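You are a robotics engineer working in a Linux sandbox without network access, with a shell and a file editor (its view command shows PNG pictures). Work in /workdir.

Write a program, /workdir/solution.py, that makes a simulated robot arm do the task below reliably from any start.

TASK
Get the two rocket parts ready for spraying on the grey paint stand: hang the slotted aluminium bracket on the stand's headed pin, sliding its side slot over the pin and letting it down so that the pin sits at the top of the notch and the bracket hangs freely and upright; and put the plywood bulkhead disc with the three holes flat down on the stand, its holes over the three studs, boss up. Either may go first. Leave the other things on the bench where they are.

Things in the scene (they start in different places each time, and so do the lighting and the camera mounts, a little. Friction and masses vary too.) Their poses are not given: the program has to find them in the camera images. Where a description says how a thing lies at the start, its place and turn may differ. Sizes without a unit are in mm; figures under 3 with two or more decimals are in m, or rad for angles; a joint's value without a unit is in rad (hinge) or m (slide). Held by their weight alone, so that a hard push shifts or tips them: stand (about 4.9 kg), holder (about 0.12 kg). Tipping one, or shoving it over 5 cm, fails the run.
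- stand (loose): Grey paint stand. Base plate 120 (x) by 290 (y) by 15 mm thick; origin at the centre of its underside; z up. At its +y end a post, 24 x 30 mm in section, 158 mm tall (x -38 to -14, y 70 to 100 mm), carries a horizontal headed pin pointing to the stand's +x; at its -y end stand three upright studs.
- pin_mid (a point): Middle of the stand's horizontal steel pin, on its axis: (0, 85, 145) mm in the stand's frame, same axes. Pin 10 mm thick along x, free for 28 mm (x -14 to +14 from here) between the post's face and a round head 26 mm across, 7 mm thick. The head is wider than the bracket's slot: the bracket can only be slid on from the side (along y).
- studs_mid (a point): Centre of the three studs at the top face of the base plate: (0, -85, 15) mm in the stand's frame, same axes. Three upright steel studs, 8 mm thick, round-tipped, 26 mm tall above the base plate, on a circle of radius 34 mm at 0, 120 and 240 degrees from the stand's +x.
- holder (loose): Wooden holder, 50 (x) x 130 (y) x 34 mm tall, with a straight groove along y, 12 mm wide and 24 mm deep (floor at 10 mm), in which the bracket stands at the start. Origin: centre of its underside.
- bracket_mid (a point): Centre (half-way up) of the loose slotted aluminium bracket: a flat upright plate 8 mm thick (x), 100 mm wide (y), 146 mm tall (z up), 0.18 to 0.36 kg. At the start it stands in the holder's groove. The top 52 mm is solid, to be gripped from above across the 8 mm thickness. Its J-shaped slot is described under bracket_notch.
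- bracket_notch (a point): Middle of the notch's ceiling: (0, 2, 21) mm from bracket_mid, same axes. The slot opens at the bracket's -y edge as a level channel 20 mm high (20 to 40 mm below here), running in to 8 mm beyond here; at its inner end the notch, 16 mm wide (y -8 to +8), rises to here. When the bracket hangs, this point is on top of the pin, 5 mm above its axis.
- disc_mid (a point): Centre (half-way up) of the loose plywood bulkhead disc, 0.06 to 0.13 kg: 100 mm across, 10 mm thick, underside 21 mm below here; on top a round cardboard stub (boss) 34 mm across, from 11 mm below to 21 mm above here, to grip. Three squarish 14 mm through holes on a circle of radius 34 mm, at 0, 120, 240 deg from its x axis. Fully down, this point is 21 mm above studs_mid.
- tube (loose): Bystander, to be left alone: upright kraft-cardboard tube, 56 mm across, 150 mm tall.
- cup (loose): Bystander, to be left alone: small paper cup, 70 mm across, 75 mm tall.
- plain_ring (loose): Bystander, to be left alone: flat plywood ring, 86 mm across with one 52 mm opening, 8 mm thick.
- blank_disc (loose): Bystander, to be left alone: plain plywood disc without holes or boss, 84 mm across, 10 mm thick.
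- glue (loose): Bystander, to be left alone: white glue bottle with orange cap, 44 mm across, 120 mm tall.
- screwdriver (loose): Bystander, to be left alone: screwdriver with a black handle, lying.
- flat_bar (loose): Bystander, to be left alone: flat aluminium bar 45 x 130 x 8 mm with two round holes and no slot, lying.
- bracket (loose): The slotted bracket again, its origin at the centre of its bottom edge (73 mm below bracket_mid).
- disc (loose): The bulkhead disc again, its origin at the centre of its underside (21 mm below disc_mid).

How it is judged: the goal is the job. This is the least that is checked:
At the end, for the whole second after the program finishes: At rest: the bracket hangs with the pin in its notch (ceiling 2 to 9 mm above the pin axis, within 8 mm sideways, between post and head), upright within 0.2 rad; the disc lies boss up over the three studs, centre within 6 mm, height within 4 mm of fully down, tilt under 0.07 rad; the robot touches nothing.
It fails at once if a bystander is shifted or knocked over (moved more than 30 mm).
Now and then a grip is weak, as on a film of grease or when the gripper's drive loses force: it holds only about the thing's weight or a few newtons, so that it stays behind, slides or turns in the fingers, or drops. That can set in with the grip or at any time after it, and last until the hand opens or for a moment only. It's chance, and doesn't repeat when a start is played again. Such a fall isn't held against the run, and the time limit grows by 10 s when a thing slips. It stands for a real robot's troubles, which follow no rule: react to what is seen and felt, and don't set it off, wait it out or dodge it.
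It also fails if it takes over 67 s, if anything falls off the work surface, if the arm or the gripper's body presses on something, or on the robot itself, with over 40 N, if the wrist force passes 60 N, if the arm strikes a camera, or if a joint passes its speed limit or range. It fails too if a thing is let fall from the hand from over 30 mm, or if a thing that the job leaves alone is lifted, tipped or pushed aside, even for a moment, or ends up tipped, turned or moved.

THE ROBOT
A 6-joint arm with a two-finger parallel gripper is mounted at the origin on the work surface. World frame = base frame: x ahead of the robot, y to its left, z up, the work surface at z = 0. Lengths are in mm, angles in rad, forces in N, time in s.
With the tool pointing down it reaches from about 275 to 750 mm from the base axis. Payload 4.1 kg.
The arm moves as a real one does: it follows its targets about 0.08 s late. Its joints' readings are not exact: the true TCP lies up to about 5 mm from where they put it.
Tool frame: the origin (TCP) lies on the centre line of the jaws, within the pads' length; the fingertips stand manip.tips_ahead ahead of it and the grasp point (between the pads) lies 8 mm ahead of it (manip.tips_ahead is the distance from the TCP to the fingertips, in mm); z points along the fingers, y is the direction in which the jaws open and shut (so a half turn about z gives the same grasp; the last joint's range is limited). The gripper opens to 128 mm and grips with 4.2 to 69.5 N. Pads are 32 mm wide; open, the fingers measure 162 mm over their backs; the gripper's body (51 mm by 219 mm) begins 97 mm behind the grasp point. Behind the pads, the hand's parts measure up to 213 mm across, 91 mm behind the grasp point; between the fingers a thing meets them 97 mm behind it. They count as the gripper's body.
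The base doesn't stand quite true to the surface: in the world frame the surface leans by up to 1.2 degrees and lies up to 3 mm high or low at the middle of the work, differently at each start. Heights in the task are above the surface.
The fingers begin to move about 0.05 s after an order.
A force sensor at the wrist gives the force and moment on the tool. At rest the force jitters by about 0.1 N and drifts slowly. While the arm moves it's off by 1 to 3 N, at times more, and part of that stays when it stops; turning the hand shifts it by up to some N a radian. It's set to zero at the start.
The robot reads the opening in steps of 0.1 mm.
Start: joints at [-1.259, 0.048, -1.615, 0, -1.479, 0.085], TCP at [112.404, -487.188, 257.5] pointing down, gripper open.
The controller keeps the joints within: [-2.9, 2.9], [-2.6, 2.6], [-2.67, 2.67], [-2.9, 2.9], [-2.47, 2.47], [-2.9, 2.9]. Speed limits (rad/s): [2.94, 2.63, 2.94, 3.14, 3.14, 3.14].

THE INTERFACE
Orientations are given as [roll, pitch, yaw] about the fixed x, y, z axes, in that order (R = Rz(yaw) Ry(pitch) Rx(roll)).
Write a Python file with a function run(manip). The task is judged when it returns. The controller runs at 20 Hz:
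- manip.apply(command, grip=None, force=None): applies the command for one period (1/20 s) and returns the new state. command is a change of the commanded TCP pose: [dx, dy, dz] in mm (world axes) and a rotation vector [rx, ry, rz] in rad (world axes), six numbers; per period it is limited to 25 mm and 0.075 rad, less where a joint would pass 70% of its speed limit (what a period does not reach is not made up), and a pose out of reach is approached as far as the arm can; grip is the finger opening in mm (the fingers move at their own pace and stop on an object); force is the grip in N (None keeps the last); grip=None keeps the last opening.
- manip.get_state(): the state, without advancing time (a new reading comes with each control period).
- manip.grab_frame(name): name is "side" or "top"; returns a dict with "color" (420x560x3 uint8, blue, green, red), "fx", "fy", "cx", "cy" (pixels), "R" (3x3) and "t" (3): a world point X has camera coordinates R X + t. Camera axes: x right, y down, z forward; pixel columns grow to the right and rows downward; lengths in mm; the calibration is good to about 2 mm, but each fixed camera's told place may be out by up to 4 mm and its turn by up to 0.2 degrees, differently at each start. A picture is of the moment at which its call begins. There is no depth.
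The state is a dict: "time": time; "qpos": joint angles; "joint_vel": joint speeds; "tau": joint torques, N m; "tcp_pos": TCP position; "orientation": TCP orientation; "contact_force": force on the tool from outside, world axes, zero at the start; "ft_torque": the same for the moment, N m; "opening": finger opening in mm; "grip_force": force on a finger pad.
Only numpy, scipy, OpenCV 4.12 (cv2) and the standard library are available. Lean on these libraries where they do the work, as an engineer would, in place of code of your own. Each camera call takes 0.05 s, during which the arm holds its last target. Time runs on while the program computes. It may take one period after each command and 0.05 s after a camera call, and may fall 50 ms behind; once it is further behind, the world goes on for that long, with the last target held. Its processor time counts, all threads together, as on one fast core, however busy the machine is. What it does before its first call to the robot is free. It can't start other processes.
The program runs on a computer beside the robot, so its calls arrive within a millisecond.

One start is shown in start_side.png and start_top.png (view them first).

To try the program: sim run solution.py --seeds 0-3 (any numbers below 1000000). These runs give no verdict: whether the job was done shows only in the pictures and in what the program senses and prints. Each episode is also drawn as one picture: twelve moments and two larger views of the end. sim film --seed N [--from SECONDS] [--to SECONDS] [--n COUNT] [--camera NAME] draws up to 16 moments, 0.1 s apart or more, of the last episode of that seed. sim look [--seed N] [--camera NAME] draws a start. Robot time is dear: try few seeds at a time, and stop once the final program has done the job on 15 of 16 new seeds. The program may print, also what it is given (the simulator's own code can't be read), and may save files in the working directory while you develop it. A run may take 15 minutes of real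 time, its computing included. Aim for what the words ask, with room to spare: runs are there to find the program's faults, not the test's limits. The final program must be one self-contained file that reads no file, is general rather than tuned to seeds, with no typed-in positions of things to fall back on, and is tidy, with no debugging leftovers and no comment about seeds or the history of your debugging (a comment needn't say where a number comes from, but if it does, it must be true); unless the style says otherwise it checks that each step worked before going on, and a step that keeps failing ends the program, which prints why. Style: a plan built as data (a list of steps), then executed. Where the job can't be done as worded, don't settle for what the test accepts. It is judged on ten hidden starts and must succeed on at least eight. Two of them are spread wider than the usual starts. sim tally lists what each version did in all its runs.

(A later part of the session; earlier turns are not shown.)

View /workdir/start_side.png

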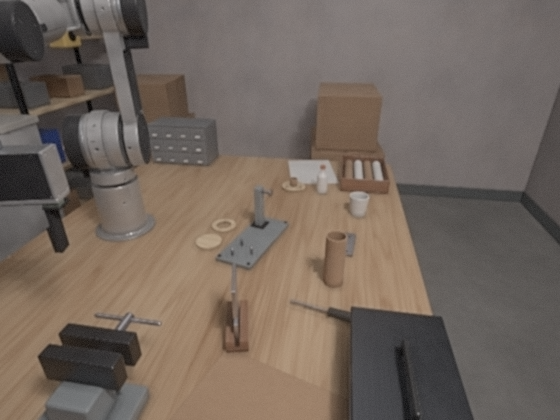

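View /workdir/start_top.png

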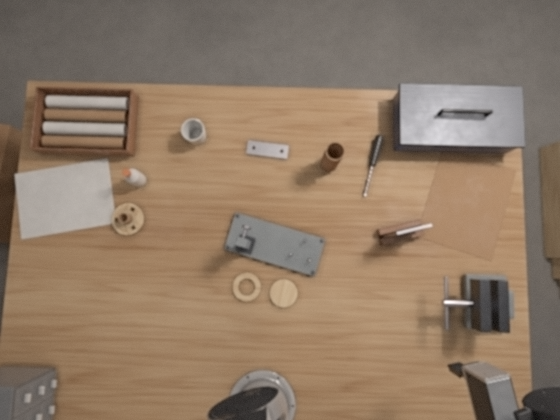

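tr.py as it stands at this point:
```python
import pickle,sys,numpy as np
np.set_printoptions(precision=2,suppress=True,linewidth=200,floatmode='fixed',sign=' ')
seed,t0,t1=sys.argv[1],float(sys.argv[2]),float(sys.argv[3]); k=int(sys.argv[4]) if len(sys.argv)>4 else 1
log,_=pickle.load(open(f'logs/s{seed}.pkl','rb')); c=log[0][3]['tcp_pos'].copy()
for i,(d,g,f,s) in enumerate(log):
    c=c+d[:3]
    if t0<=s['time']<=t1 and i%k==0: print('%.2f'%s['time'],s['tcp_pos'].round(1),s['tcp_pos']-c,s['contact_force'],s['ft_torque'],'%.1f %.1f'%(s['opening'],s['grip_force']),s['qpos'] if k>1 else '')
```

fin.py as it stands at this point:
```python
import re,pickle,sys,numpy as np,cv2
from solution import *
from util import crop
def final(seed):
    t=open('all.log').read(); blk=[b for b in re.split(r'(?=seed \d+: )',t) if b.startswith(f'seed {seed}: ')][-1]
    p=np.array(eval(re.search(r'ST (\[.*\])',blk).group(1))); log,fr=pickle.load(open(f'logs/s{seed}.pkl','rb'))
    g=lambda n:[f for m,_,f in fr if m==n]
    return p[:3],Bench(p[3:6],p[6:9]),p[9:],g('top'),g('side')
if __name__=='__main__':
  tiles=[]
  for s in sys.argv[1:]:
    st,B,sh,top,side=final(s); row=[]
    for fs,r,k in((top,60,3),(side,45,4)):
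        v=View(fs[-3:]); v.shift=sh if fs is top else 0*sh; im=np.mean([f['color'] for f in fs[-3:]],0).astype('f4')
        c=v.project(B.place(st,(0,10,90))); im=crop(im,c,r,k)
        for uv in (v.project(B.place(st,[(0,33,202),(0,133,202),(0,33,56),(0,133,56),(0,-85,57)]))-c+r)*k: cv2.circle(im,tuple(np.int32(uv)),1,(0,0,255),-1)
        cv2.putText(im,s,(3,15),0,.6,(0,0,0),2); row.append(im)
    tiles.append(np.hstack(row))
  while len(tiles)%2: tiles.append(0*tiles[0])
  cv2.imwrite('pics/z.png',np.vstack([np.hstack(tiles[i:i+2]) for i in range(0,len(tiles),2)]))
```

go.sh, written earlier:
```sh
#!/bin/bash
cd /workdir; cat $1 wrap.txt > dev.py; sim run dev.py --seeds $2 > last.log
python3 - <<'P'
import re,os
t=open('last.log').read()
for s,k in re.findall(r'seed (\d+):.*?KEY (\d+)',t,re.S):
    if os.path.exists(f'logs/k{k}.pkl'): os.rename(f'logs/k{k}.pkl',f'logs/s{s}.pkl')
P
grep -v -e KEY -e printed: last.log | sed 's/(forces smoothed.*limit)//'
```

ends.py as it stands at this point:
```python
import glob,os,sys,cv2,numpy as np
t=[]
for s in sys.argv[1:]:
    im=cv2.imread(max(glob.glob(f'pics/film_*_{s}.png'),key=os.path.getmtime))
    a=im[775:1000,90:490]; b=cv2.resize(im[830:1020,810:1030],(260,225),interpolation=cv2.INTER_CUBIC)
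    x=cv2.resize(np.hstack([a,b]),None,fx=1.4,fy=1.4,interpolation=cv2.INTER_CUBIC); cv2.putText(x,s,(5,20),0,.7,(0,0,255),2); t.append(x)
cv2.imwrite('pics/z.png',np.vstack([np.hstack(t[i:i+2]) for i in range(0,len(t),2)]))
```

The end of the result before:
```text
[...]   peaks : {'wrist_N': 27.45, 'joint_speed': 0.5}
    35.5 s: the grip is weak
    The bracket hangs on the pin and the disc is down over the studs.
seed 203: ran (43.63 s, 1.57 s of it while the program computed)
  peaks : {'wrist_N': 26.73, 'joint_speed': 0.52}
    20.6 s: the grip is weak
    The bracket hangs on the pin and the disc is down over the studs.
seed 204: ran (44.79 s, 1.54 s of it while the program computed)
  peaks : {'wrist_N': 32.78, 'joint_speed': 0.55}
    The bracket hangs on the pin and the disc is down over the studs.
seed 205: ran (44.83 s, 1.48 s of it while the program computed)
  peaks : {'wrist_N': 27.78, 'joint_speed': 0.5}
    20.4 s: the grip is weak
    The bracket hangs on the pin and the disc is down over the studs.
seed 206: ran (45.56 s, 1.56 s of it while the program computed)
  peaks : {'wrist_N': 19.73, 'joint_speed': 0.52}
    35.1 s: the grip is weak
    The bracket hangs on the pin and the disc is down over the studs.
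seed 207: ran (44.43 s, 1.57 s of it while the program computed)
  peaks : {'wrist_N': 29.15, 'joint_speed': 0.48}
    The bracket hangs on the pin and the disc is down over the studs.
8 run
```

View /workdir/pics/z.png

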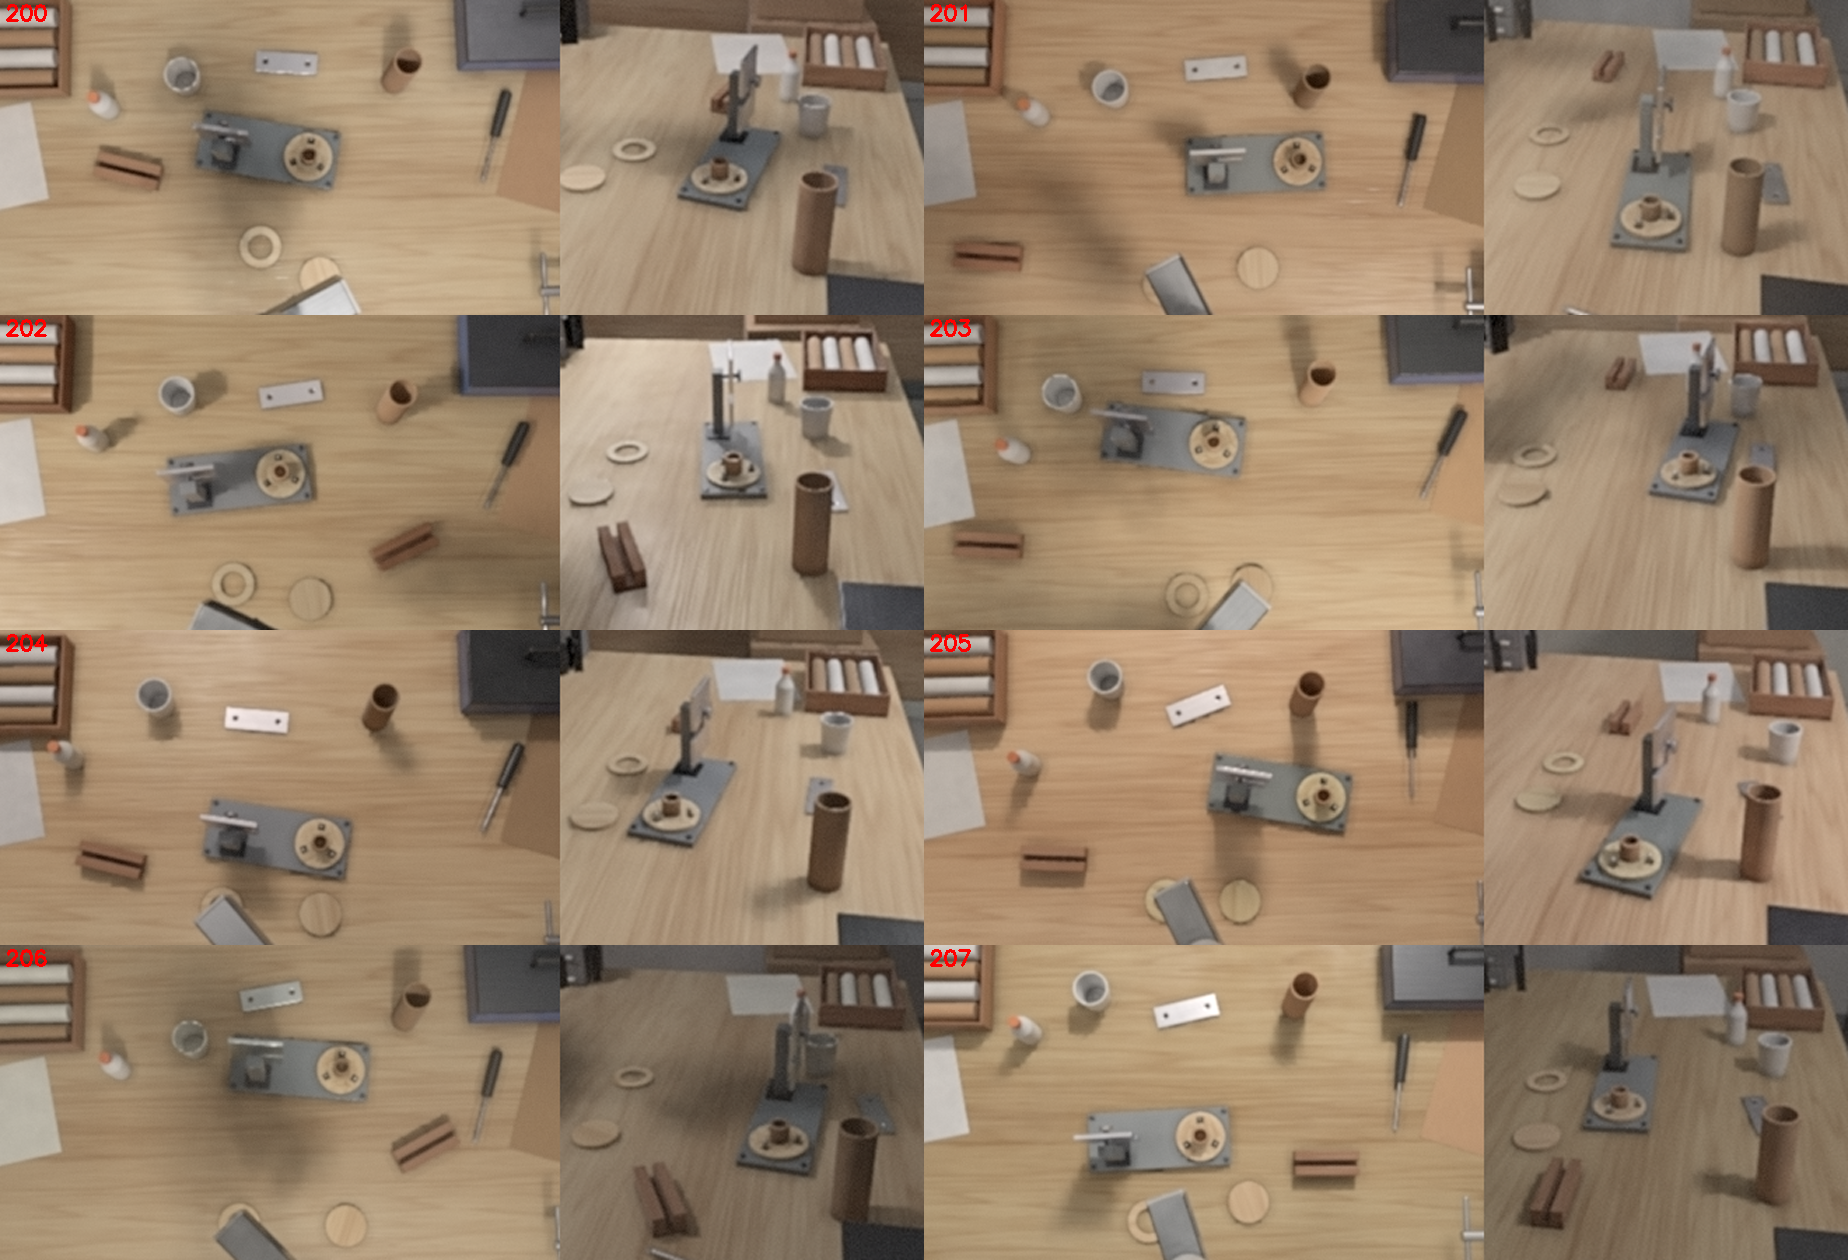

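```bash
cd /workdir; sim run solution.py --seeds 208-215 | tee f3.log | grep -v -e ': done' -e printed -e drawn | sed 's/(forces smoothed.*limit)//'; python3 ends.py $(seq 208 215); for s in $(seq 200 215); do p=$(sim look --seed $s --camera top | sed 's/picture: //'); cp $p pics/st_$s.png; done; python3 - <<'E'
import glob,os,cv2,numpy as np
t=[]
for s in range(200,216):
    e=cv2.imread(max(glob.glob(f'pics/film_*_{s}.png'),key=os.path.getmtime))[675:1125,:600]; e=cv2.resize(e,(560,420),interpolation=cv2.INTER_AREA); a=cv2.imread(f'pics/st_{s}.png')
    hp=lambda im:(lambda l:cv2.GaussianBlur(l,(0,0),1)-cv2.GaussianBlur(l,(0,0),5))(np.log(im.astype('f4')+10))
    d=np.clip(128+(hp(e)-hp(a))*500,0,255).astype('u1')[80:330,60:500].copy(); cv2.putText(d,str(s),(3,15),0,.5,(0,0,255)); t.append(d)
cv2.imwrite('pics/d.png',np.vstack([np.hstack(t[i:i+4]) for i in range(0,16,4)]))
E
```

View /workdir/pics/z.png

View /workdir/pics/d.png

```text
seed 208: ran (44.48 s, 1.48 s of it while the program computed)
  peaks : {'wrist_N': 31.89, 'joint_speed': 0.46}
    34.2 s: the grip is weak
    34.8 s: the grip is weak
    The bracket hangs on the pin and the disc is down over the studs.
seed 209: ran (44.21 s, 1.61 s of it while the program computed)
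  peaks : {'wrist_N': 19.87, 'joint_speed': 0.51}
    The bracket hangs on the pin and the disc is down over the studs.
seed 210: ran (44.42 s, 1.52 s of it while the program computed)
  peaks : {'wrist_N': 28.76, 'joint_speed': 0.46}
    The bracket hangs on the pin and the disc is down over the studs.
seed 211: ran (42.83 s, 1.48 s of it while the program computed)
  peaks : {'wrist_N': 25.95, 'joint_speed': 0.51}
    The bracket hangs on the pin and the disc is down over the studs.
seed 212: ran (42.73 s, 1.48 s of it while the program computed)
  peaks : {'wrist_N': 25.52, 'joint_speed': 0.48}
    The bracket hangs on the pin and the disc is down over the studs.
seed 213: ran (41.84 s, 1.39 s of it while the program computed)
  peaks : {'wrist_N': 29.68, 'joint_speed': 0.48}
    The bracket hangs on the pin and the disc is down over the studs.
seed 214: ran (44.47 s, 1.52 s of it while the program computed)
  peaks : {'wrist_N': 27.8, 'joint_speed': 0.56}
    The bracket hangs on the pin and the disc is down over the studs.
seed 215: ran (43.08 s, 1.62 s of it while the program computed)
  peaks : {'wrist_N': 18.87, 'joint_speed': 0.55}
    The bracket hangs on the pin and the disc is down over the studs.
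8 run
```

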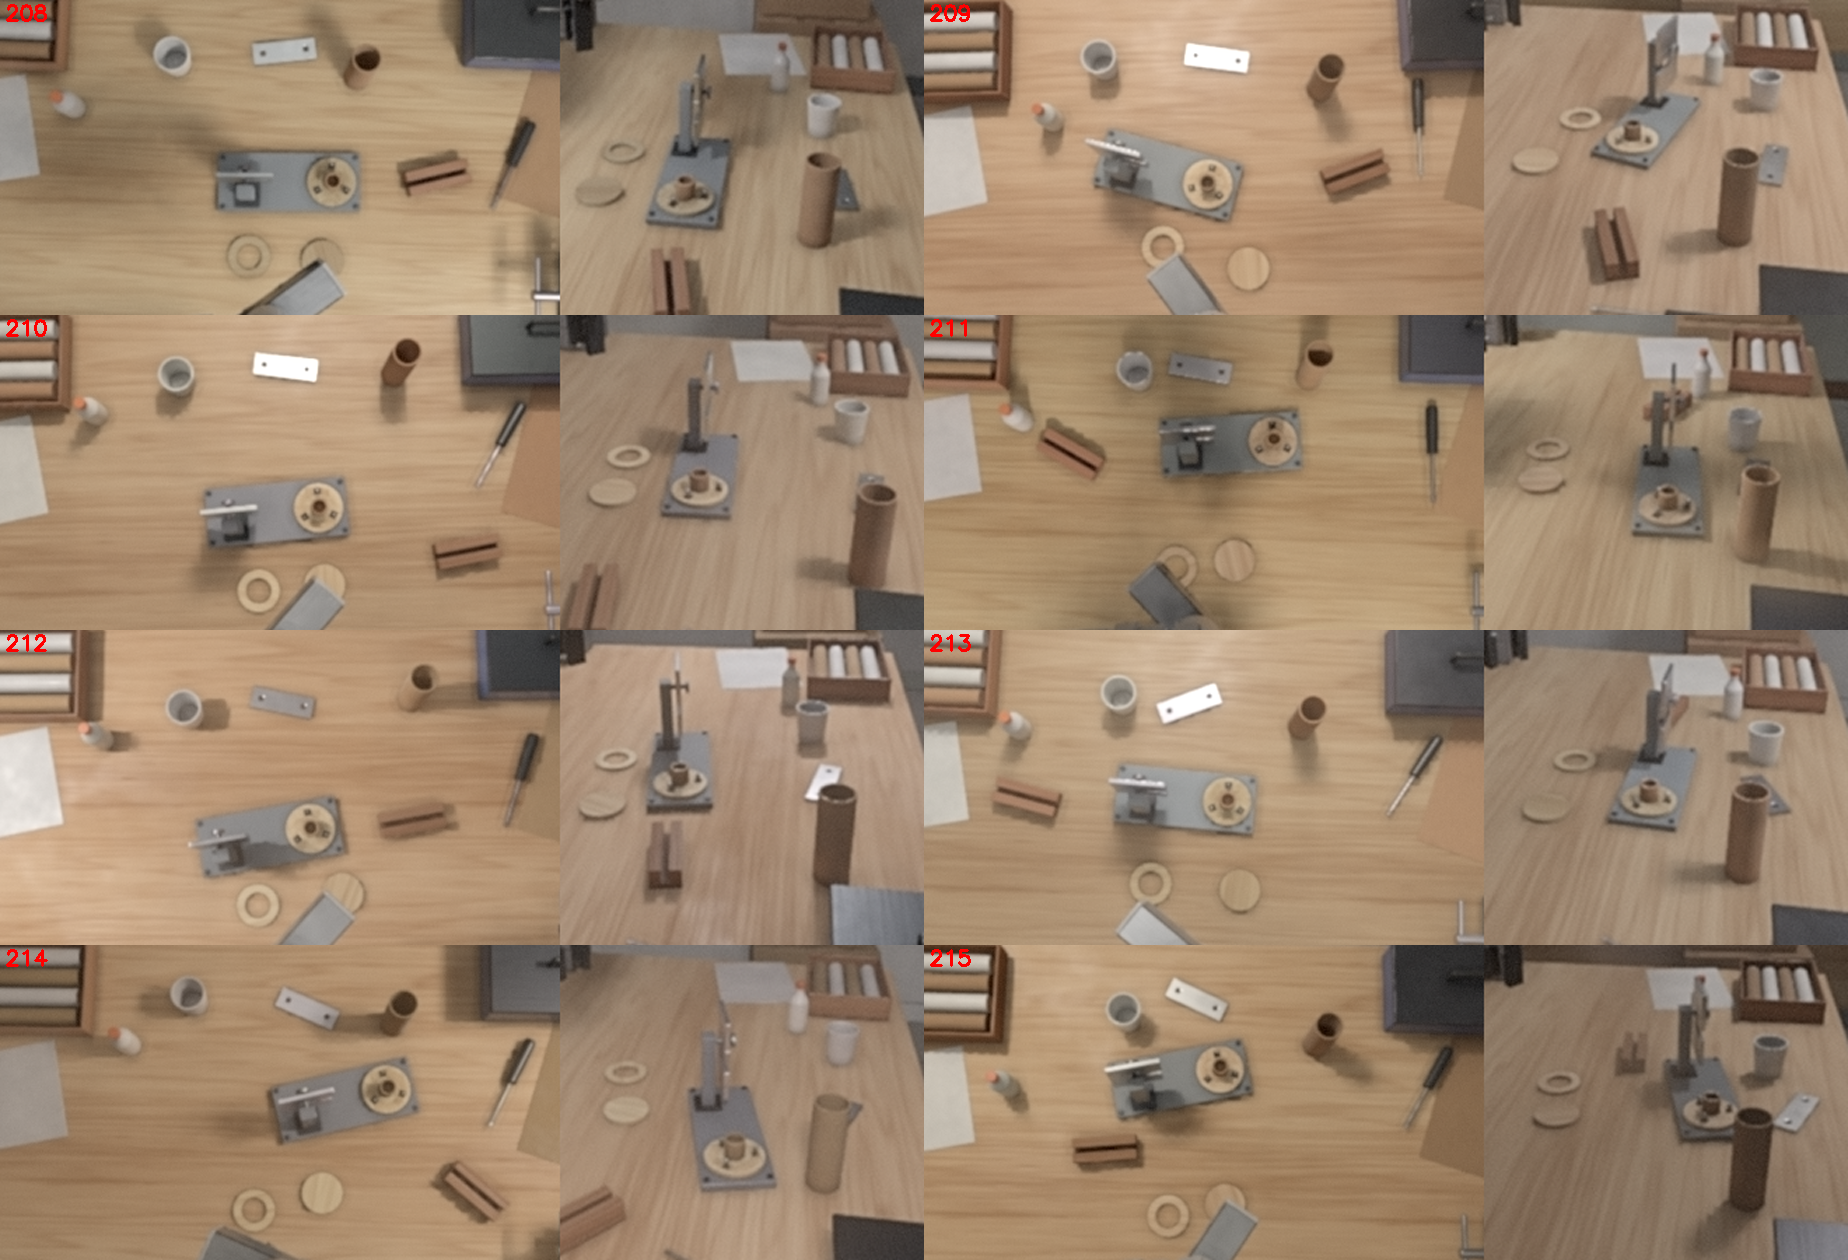

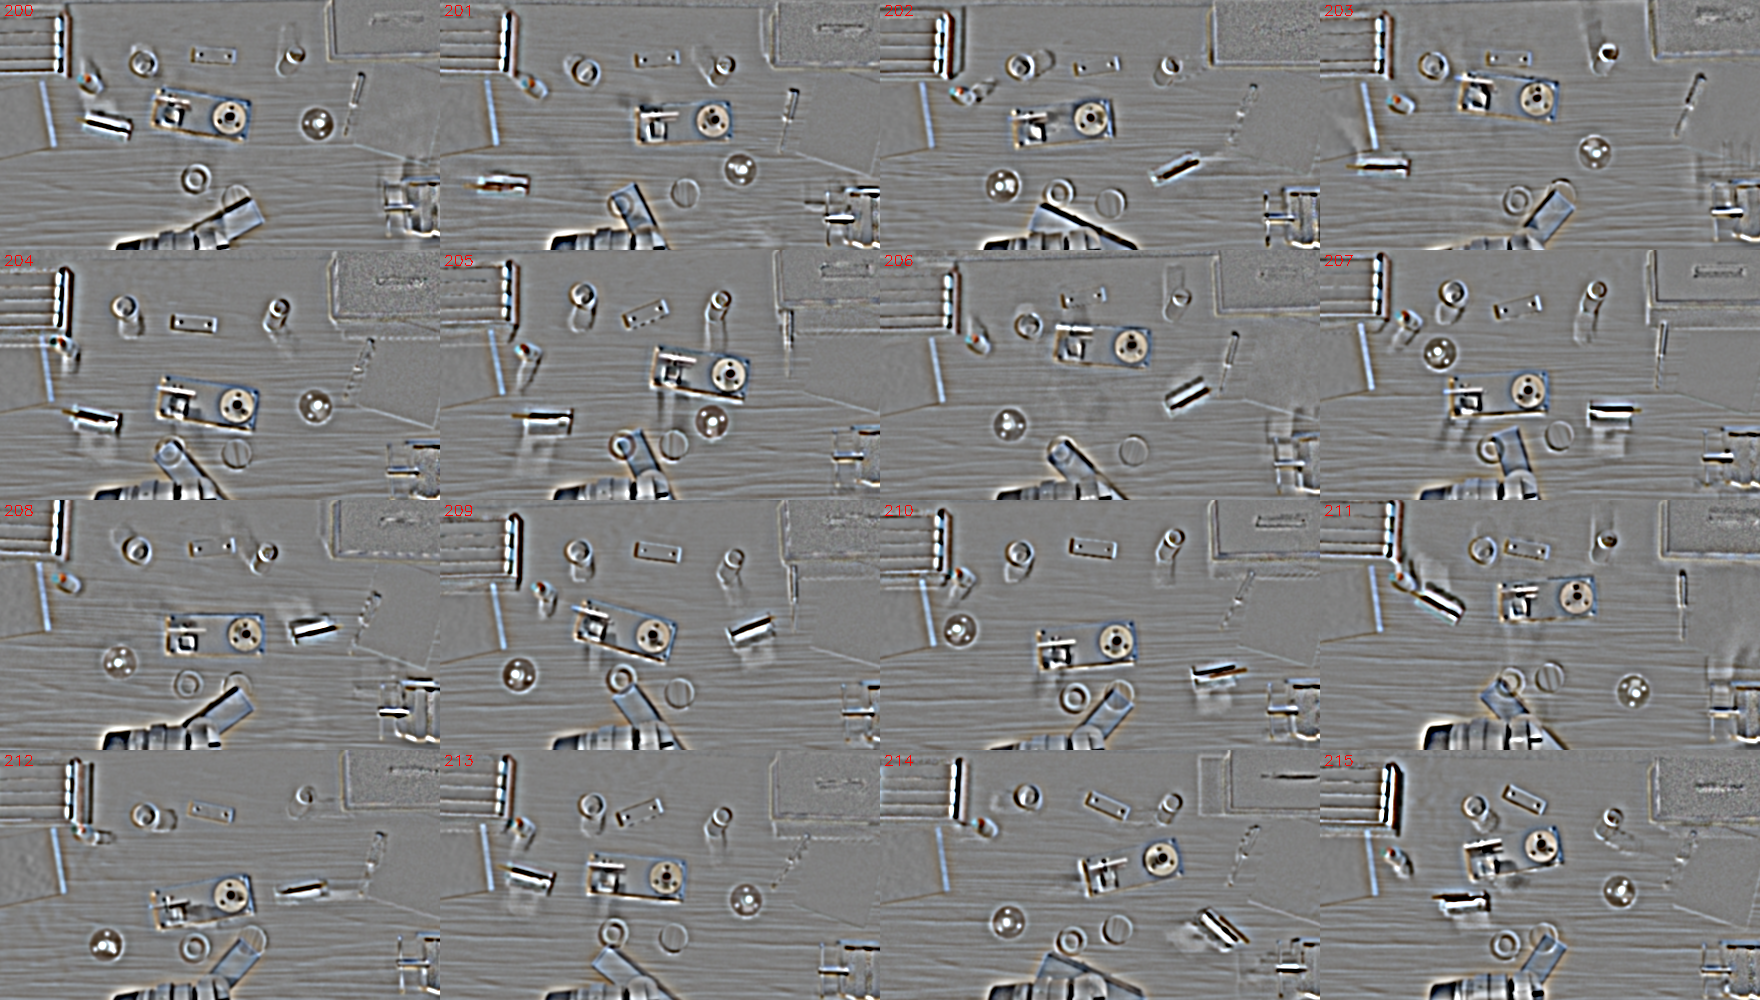

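```bash
cd /workdir; python3 - <<'E'
import glob,os,cv2,numpy as np
t=[]
hp=lambda im:(lambda l:cv2.GaussianBlur(l,(0,0),1.2)-cv2.GaussianBlur(l,(0,0),5))(np.log(im.astype('f4')+10))
for s in range(200,216):
    e=cv2.imread(max(glob.glob(f'pics/film_*_{s}.png'),key=os.path.getmtime))[675:1125,:600]; e=cv2.resize(e,(560,420),interpolation=cv2.INTER_AREA); a=cv2.imread(f'pics/st_{s}.png')
    A,E=hp(a),hp(e); m=np.zeros((420,560),'u1'); m[70:270]=255; m[270:330,440:]=255
    _,H=cv2.findTransformECC(A.mean(2),E.mean(2),np.eye(2,3,dtype='f4'),cv2.MOTION_AFFINE,(3,80,1e-5),m,5)
    E=cv2.warpAffine(E,H,(560,420),flags=cv2.INTER_CUBIC|cv2.WARP_INVERSE_MAP)
    d=np.clip(128+(E-A)*500,0,255).astype('u1')[80:330,60:500].copy(); cv2.putText(d,str(s),(3,15),0,.5,(0,0,255)); t.append(d)
cv2.imwrite('pics/d.png',np.vstack([np.hstack(t[i:i+4]) for i in range(0,16,4)]))
E
sim tally solution.py | tail -30; grep -n -i -e seed -e debug -e "open(" solution.py; wc -l solution.py
```

View /workdir/pics/d.png

```text
versions 1-5: 34 runs
version 6, dev.py: 8 runs, on seeds 4-11; peak wrist force 33 N, highest fall 5 mm, largest shift of a thing to be left alone 4 mm
version 7, dev.py: 4 runs, on seeds 4,6,10-11; peak wrist force 33 N, highest fall 0 mm, largest shift of a thing to be left alone 8 mm
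version 8, dev.py: 3 runs, on seeds 12-14; peak wrist force 0 N, highest fall 0 mm, largest shift of a thing to be left alone 0 mm
version 9, dev.py: 3 runs, on seeds 12-14; peak wrist force 24 N, highest fall 71 mm, largest shift of a thing to be left alone 5 mm
version 10, dev.py: 3 runs, on seeds 15-17; peak wrist force 35 N, highest fall 0 mm, largest shift of a thing to be left alone 2 mm
version 11, dev.py: 3 runs, on seeds 15-17; peak wrist force 35 N, highest fall 32 mm, largest shift of a thing to be left alone 2 mm
version 12, dev.py: 3 runs, on seeds 16,18-19; peak wrist force 35 N, highest fall 33 mm, largest shift of a thing to be left alone 3 mm
version 13, dev.py: 4 runs, on seeds 20-23; peak wrist force 32 N, highest fall 0 mm, largest shift of a thing to be left alone 5 mm
version 14, dev.py: 1 runs, on seeds 0; peak wrist force 29 N, highest fall 0 mm, largest shift of a thing to be left alone 3 mm
version 15, solution.py: 8 runs, on seeds 100-107; peak wrist force 36 N, highest fall 0 mm, largest shift of a thing to be left alone 30 mm
version 16, dev.py: 1 runs, on seeds 107; peak wrist force 18 N, highest fall 0 mm, largest shift of a thing to be left alone 0 mm
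version 17, solution.py as it stands: 16 runs, on seeds 200-215; peak wrist force 33 N, highest fall 0 mm, largest shift of a thing to be left alone 3 mm
935 solution.py
```

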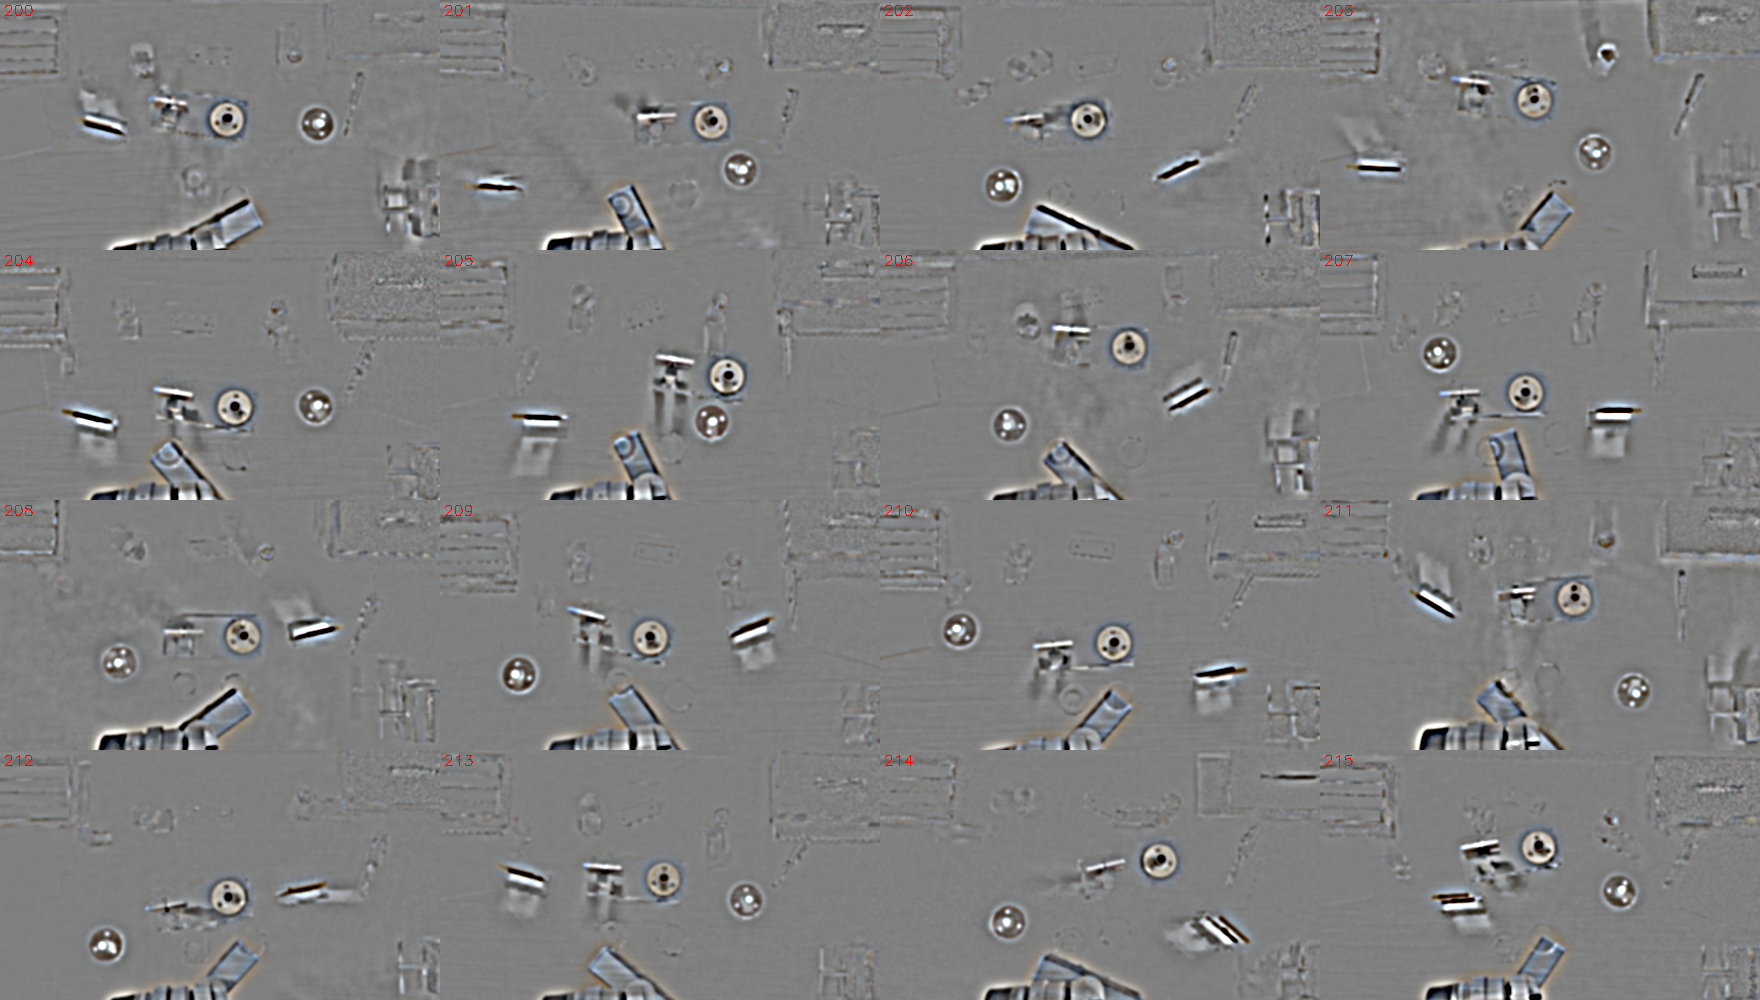

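```bash
cd /workdir; cat > df.py <<'E'
import glob,os,sys,subprocess,cv2,numpy as np
t=[]
hp=lambda im:(lambda l:cv2.GaussianBlur(l,(0,0),1.2)-cv2.GaussianBlur(l,(0,0),5))(np.log(im.astype('f4')+10))
for s in sys.argv[1:]:
    a=cv2.imread(subprocess.check_output(['sim','look','--seed',s,'--camera','top'],text=True).split()[-1])
    e=cv2.imread(max(glob.glob(f'pics/film_*_{s}.png'),key=os.path.getmtime))[675:1125,:600]; e=cv2.resize(e,(560,420),interpolation=cv2.INTER_AREA)
    A,E=hp(a),hp(e); m=np.zeros((420,560),'u1'); m[70:270]=255; m[270:330,440:]=255
    _,H=cv2.findTransformECC(A.mean(2),E.mean(2),np.eye(2,3,dtype='f4'),cv2.MOTION_AFFINE,(3,80,1e-5),m,5)
    E=cv2.warpAffine(E,H,(560,420),flags=cv2.INTER_CUBIC|cv2.WARP_INVERSE_MAP)
    d=np.clip(128+(E-A)*500,0,255).astype('u1')[80:330,60:500].copy(); cv2.putText(d,str(s),(3,15),0,.5,(0,0,255)); t.append(np.hstack([a[80:330,60:500],d]))
cv2.imwrite('pics/d.png',np.vstack([np.hstack(t[i:i+2]) for i in range(0,len(t),2)]))
E
python3 df.py $(seq 100 107)
```

View /workdir/pics/d.png

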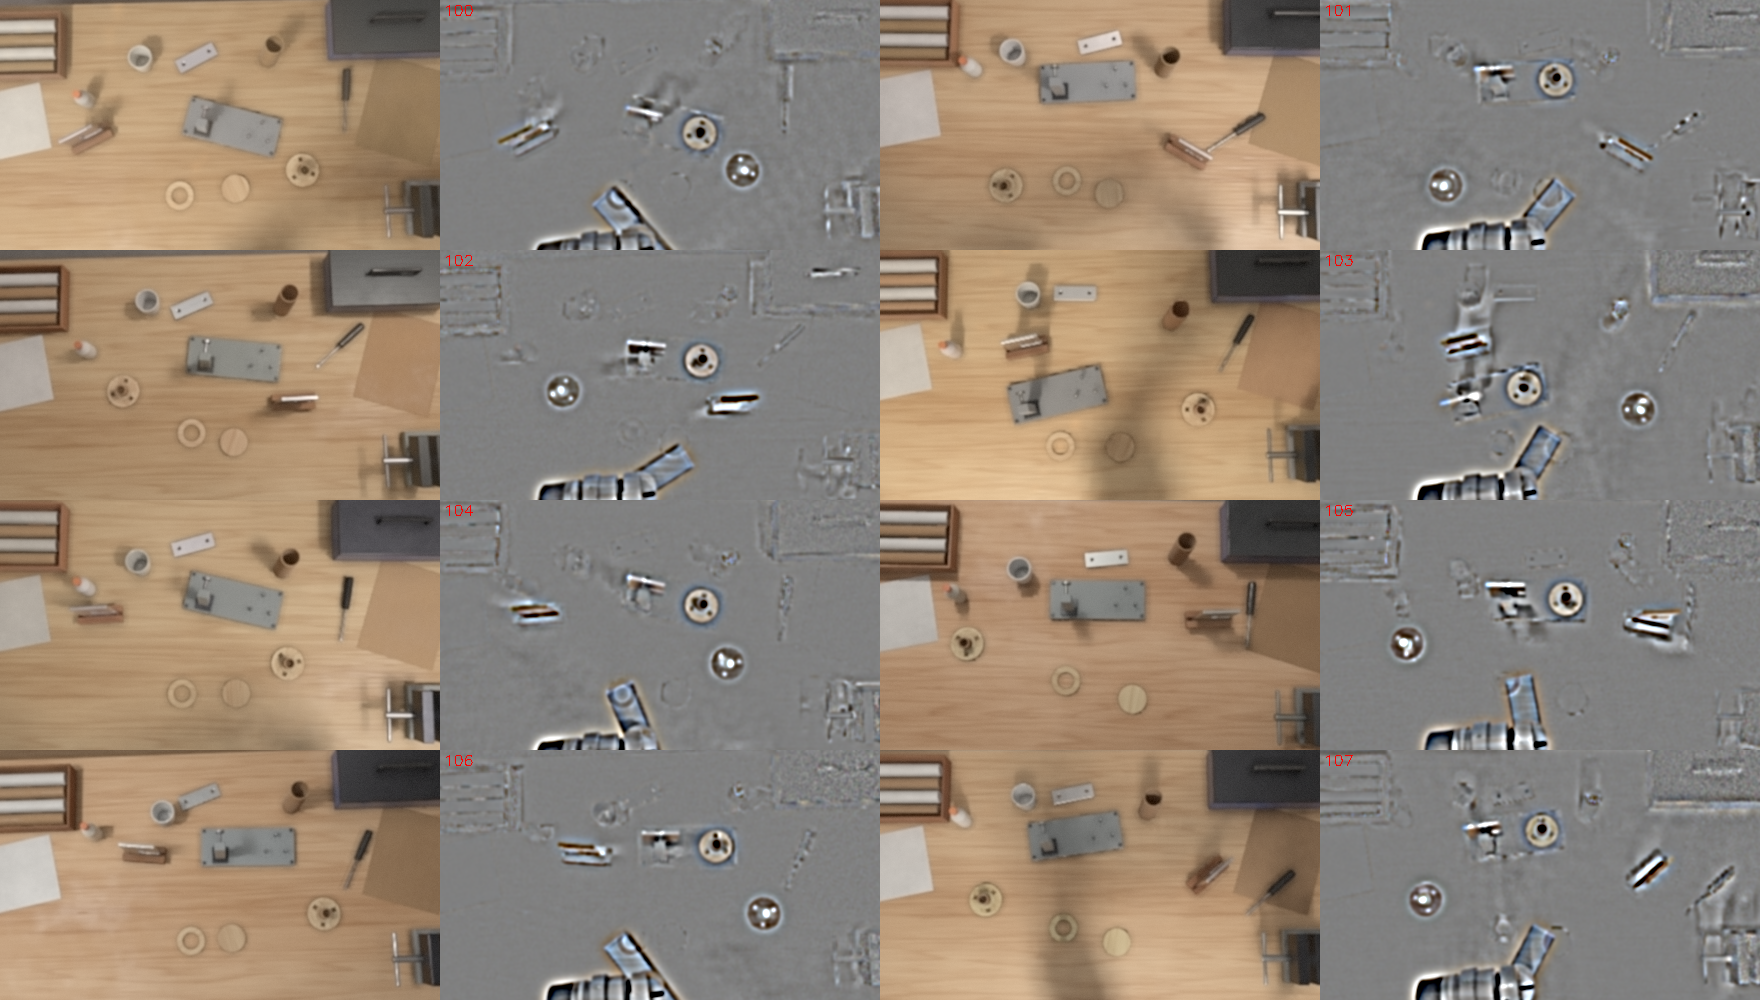

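```bash
cd /workdir; grep -A14 "seed 105" f1.log | head -14; p=$(sim film --seed 105 --from 19.6 --to 22 --n 16 --camera side | sed 's/picture: //'); cp $p pics/f.png; ./go.sh solution.py 105 | head -3; python3 tr.py 105 19.3 21.6 | cut -c1-130; python3 - <<'E'
from fin import *
st,B,sh,top,side=final(105); T=[]
for fs in (top[:3],top[-3:]):
    v=View(fs); v.shift=sh
    if not T: p=find_bracket(v,B); r=BRACKET.search(v,B); print(p,r); c=v.project(B.place(p,(0,0,80)))
    im=crop(np.mean([f['color'] for f in fs],0).astype('f4'),c,35,8)
    for uv in (v.project(B.place(p,[(x,y,z) for hx,hy,z in((4,50,156),(25,65,34)) for x in(-hx,hx) for y in(-hy,hy)]))-c+35)*8: cv2.circle(im,tuple(np.int32(uv)),2,(0,255,0),-1)
    T.append(im)
cv2.imwrite('pics/z.png',np.hstack(T))
E
```

View /workdir/pics/f.png

View /workdir/pics/z.png

```text
seed 105: ran (44.43 s, 1.53 s of it while the program computed)
  peaks (forces smoothed over 0.04 s; joint_speed as a share of its limit): {'wrist_N': 22.17, 'joint_speed': 0.52}
  printed:
    0.0 s: survey: done
    15.7 s: feel stand: done
    19.9 s: grip bracket: done
    23.7 s: carry bracket: done
    26.7 s: slide bracket on: done
    29.1 s: let bracket down: done
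    34.4 s: grip disc: done
    37.9 s: carry disc: done
    40.6 s: seat disc: done
    43.0 s: inspect: done
    The bracket hangs on the pin and the disc is down over the studs.
seed 105: ran (45.21 s, 1.56 s of it while the program computed)
  peaks : {'wrist_N': 23.46, 'joint_speed': 0.52}
    0.0 s: survey: done
19.31 [ 591.20 -341.00  137.50] [ 0.67 -0.30  0.87] [-0.68 -1.73  0.32] [ 0.04 -0.05 -0.01] 36.0 0.0 
19.36 [ 591.20 -341.00  137.70] [ 0.69 -0.38  1.12] [-0.68 -2.37 -0.21] [ 0.05 -0.03 -0.05] 36.0 0.0 
19.41 [ 591.20 -341.10  137.80] [ 0.69 -0.43  1.19] [-0.75 -1.91  0.02] [ 0.03 -0.02 -0.02] 36.0 0.0 
19.46 [ 591.20 -341.10  137.80] [ 0.67 -0.45  1.18] [-0.93 -2.02  0.03] [ 0.03 -0.04 -0.03] 36.0 0.0 
19.51 [ 591.20 -341.10  137.80] [ 0.66 -0.47  1.18] [-0.89 -2.13 -0.11] [ 0.07 -0.03 -0.04] 31.4 0.0 
19.56 [ 591.20 -341.10  137.80] [ 0.66 -0.48  1.19] [-0.86 -1.91 -0.07] [ 0.06 -0.04 -0.03] 22.9 0.0 
19.61 [ 591.40 -341.20  137.80] [ 0.91 -0.56  1.24] [ 1.43 -2.74  0.25] [-0.10 -0.50  0.04] 13.4 4.0 
19.66 [ 591.50 -341.20  137.80] [ 0.96 -0.52  1.18] [-2.55 -1.66 -1.37] [ 0.07  0.63 -0.13] 8.1 9.7 
19.71 [ 591.40 -341.10  137.80] [ 0.84 -0.46  1.17] [-2.36 -1.11 -0.66] [ 0.18  0.36 -0.01] 8.0 10.0 
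19.76 [ 591.40 -341.10  137.70] [ 0.86 -0.46  1.15] [-1.11 -1.64  0.23] [ 0.08  0.05 -0.03] 7.8 65.0 
19.81 [ 591.40 -341.10  137.80] [ 0.86 -0.47  1.17] [-1.18 -1.92 -0.22] [ 0.04  0.04 -0.03] 7.8 65.0 
19.86 [ 591.40 -341.10  137.70] [ 0.85 -0.46  1.17] [-1.23 -1.75 -0.15] [ 0.06  0.04 -0.02] 7.8 65.0 
19.91 [ 591.40 -341.10  137.70] [ 0.85 -0.47  1.16] [-1.02 -1.63 -0.32] [ 0.03  0.04 -0.01] 7.8 65.0 
19.96 [ 591.40 -341.10  137.70] [ 0.85 -0.47  0.99] [-0.98 -1.87 -0.34] [ 0.03  0.05 -0.03] 7.8 65.0 
20.01 [ 591.40 -341.10  137.70] [ 0.85 -0.48 -0.04] [-1.17 -1.86 -0.31] [ 0.05  0.05 -0.04] 7.8 65.0 
20.06 [ 591.20 -341.00  137.90] [ 0.60 -0.37 -2.44] [-0.49 -2.14 -3.02] [ 0.04 -0.09 -0.03] 7.8 65.0 
20.11 [ 590.40 -340.60  138.70] [-0.23  0.05 -5.99] [-0.71 -2.09 -3.73] [ 0.04 -0.06 -0.03] 7.8 65.0 
20.16 [ 589.60 -340.10  141.00] [-1.16  0.50 -9.77] [-0.79 -2.39 -4.06] [ 0.02 -0.11 -0.02] 7.8 65.0 
20.21 [ 589.10 -339.90  145.50] [ -1.71   0.70 -12.78] [-1.33 -2.26 -4.06] [ 0.03 -0.12 -0.03] 7.8 65.0 
20.26 [ 589.20 -340.00  152.40] [ -1.77   0.64 -14.19] [-1.32 -2.51 -3.72] [ 0.07 -0.01 -0.03] 7.8 65.0 
20.31 [ 589.80 -340.30  161.30] [ -1.29   0.33 -13.74] [-0.70 -2.78 -3.75] [ 0.07 -0.04 -0.03] 7.8 65.0 
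20.36 [ 590.80 -340.80  171.20] [ -0.43  -0.16 -12.26] [-1.01 -2.71 -2.60] [ 0.05 -0.05 -0.03] 7.8 65.0 
20.41 [ 591.70 -341.20  181.20] [  0.35  -0.64 -10.69] [-0.54 -2.25 -1.72] [ 0.04 -0.05 -0.02] 7.8 65.0 
20.46 [ 592.30 -341.50  190.70] [ 0.79 -0.94 -9.27] [-0.98 -1.82 -2.26] [ 0.03 -0.05 -0.03] 7.8 65.0 
20.51 [ 592.60 -341.70  199.50] [ 0.97 -1.13 -7.52] [-0.97 -1.62 -1.79] [ 0.05 -0.01 -0.03] 7.8 65.0 
20.56 [ 592.80 -341.80  207.40] [ 1.25 -1.92 -5.05] [-0.69 -1.97 -1.47] [ 0.04 -0.01 -0.05] 7.8 65.0 
20.61 [ 593.20 -341.80  213.80] [ 1.81 -4.08 -2.26] [-0.57 -3.26 -1.65] [-0.02 -0.03 -0.03] 7.8 65.0 
20.66 [ 593.60 -340.90  218.10] [ 2.68 -7.87  0.16] [-1.04 -3.63 -1.65] [-0.12 -0.03 -0.04] 7.8 65.0 
20.71 [ 593.60 -338.20  219.90] [  3.60 -12.85   1.40] [-0.52 -4.78 -1.70] [-0.20 -0.09 -0.04] 7.8 65.0 
20.76 [ 592.50 -332.20  219.70] [  3.83 -18.02   1.07] [-0.65 -5.10 -2.29] [-0.25 -0.05 -0.03] 7.8 65.0 
20.81 [ 590.70 -322.70  218.00] [  3.64 -23.06  -0.57] [-0.30 -5.01 -2.81] [-0.26 -0.07 -0.03] 7.8 65.0 
20.86 [ 588.30 -309.60  216.20] [  3.12 -27.67  -2.41] [-0.60 -4.90 -3.13] [-0.26 -0.10 -0.06] 7.8 65.0 
20.91 [ 585.40 -293.10  215.00] [  2.38 -31.54  -3.64] [-1.60 -3.95 -3.65] [-0.21 -0.06 -0.01] 7.8 65.0 
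20.96 [ 582.50 -273.60  214.60] [  1.69 -34.08  -3.96] [-0.40 -3.79 -3.99] [-0.18 -0.06 -0.02] 7.8 65.0 
21.01 [ 579.70 -251.80  215.20] [  1.03 -35.12  -3.43] [-0.72 -2.62 -2.25] [-0.06 -0.04 -0.03] 7.8 65.0 
21.06 [ 577.10 -228.50  216.20] [  0.38 -34.61  -2.40] [-0.64 -2.02 -2.73] [ 0.03 -0.04 -0.03] 7.8 65.0 
21.11 [ 574.70 -204.90  217.50] [ -0.19 -33.07  -1.14] [-0.64 -2.18 -2.61] [ 0.08 -0.03 -0.04] 7.8 65.0 
21.16 [ 572.70 -181.80  218.70] [ -0.62 -31.28   0.06] [-0.92 -2.17 -1.98] [ 0.12  0.01 -0.03] 7.8 65.0 
21.21 [ 571.10 -159.60  219.60] [ -0.85 -29.73   0.96] [-1.43 -1.33 -2.04] [ 0.15 -0.02 -0.01] 7.8 65.0 
21.26 [ 569.90 -138.30  220.10] [ -0.93 -28.46   1.49] [-1.32 -1.76 -2.62] [ 0.12 -0.02 -0.05] 7.8 65.0 
21.31 [ 568.90 -118.00  220.20] [ -1.01 -27.39   1.65] [-0.31 -1.58 -1.40] [ 0.12 -0.05 -0.02] 7.8 65.0 
21.36 [568.00 -98.50 220.10] [ -1.15 -26.39   1.53] [-0.66 -0.88 -2.07] [ 0.11 -0.04 -0.01] 7.8 65.0 
21.41 [567.30 -79.70 219.80] [ -1.38 -25.41   1.25] [-0.47 -0.65 -2.27] [ 0.10 -0.04 -0.02] 7.8 65.0 
21.46 [566.70 -61.60 219.50] [ -1.66 -24.42   0.98] [-1.44 -1.81 -2.02] [ 0.12 -0.03 -0.03] 7.8 65.0 
21.51 [566.30 -44.20 219.30] [ -1.98 -23.42   0.74] [-0.84 -1.43 -1.66] [ 0.11 -0.03 -0.01] 7.8 65.0 
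21.56 [566.10 -27.50 219.10] [ -2.29 -22.43   0.60] [-0.65 -1.32 -1.86] [ 0.10 -0.03 -0.03] 7.8 65.0 
[ 5.87998564e+02 -3.42760497e+02 -2.19516924e-01] [ 5.88000000e+02 -3.36000000e+02 -2.61799388e-01]
```

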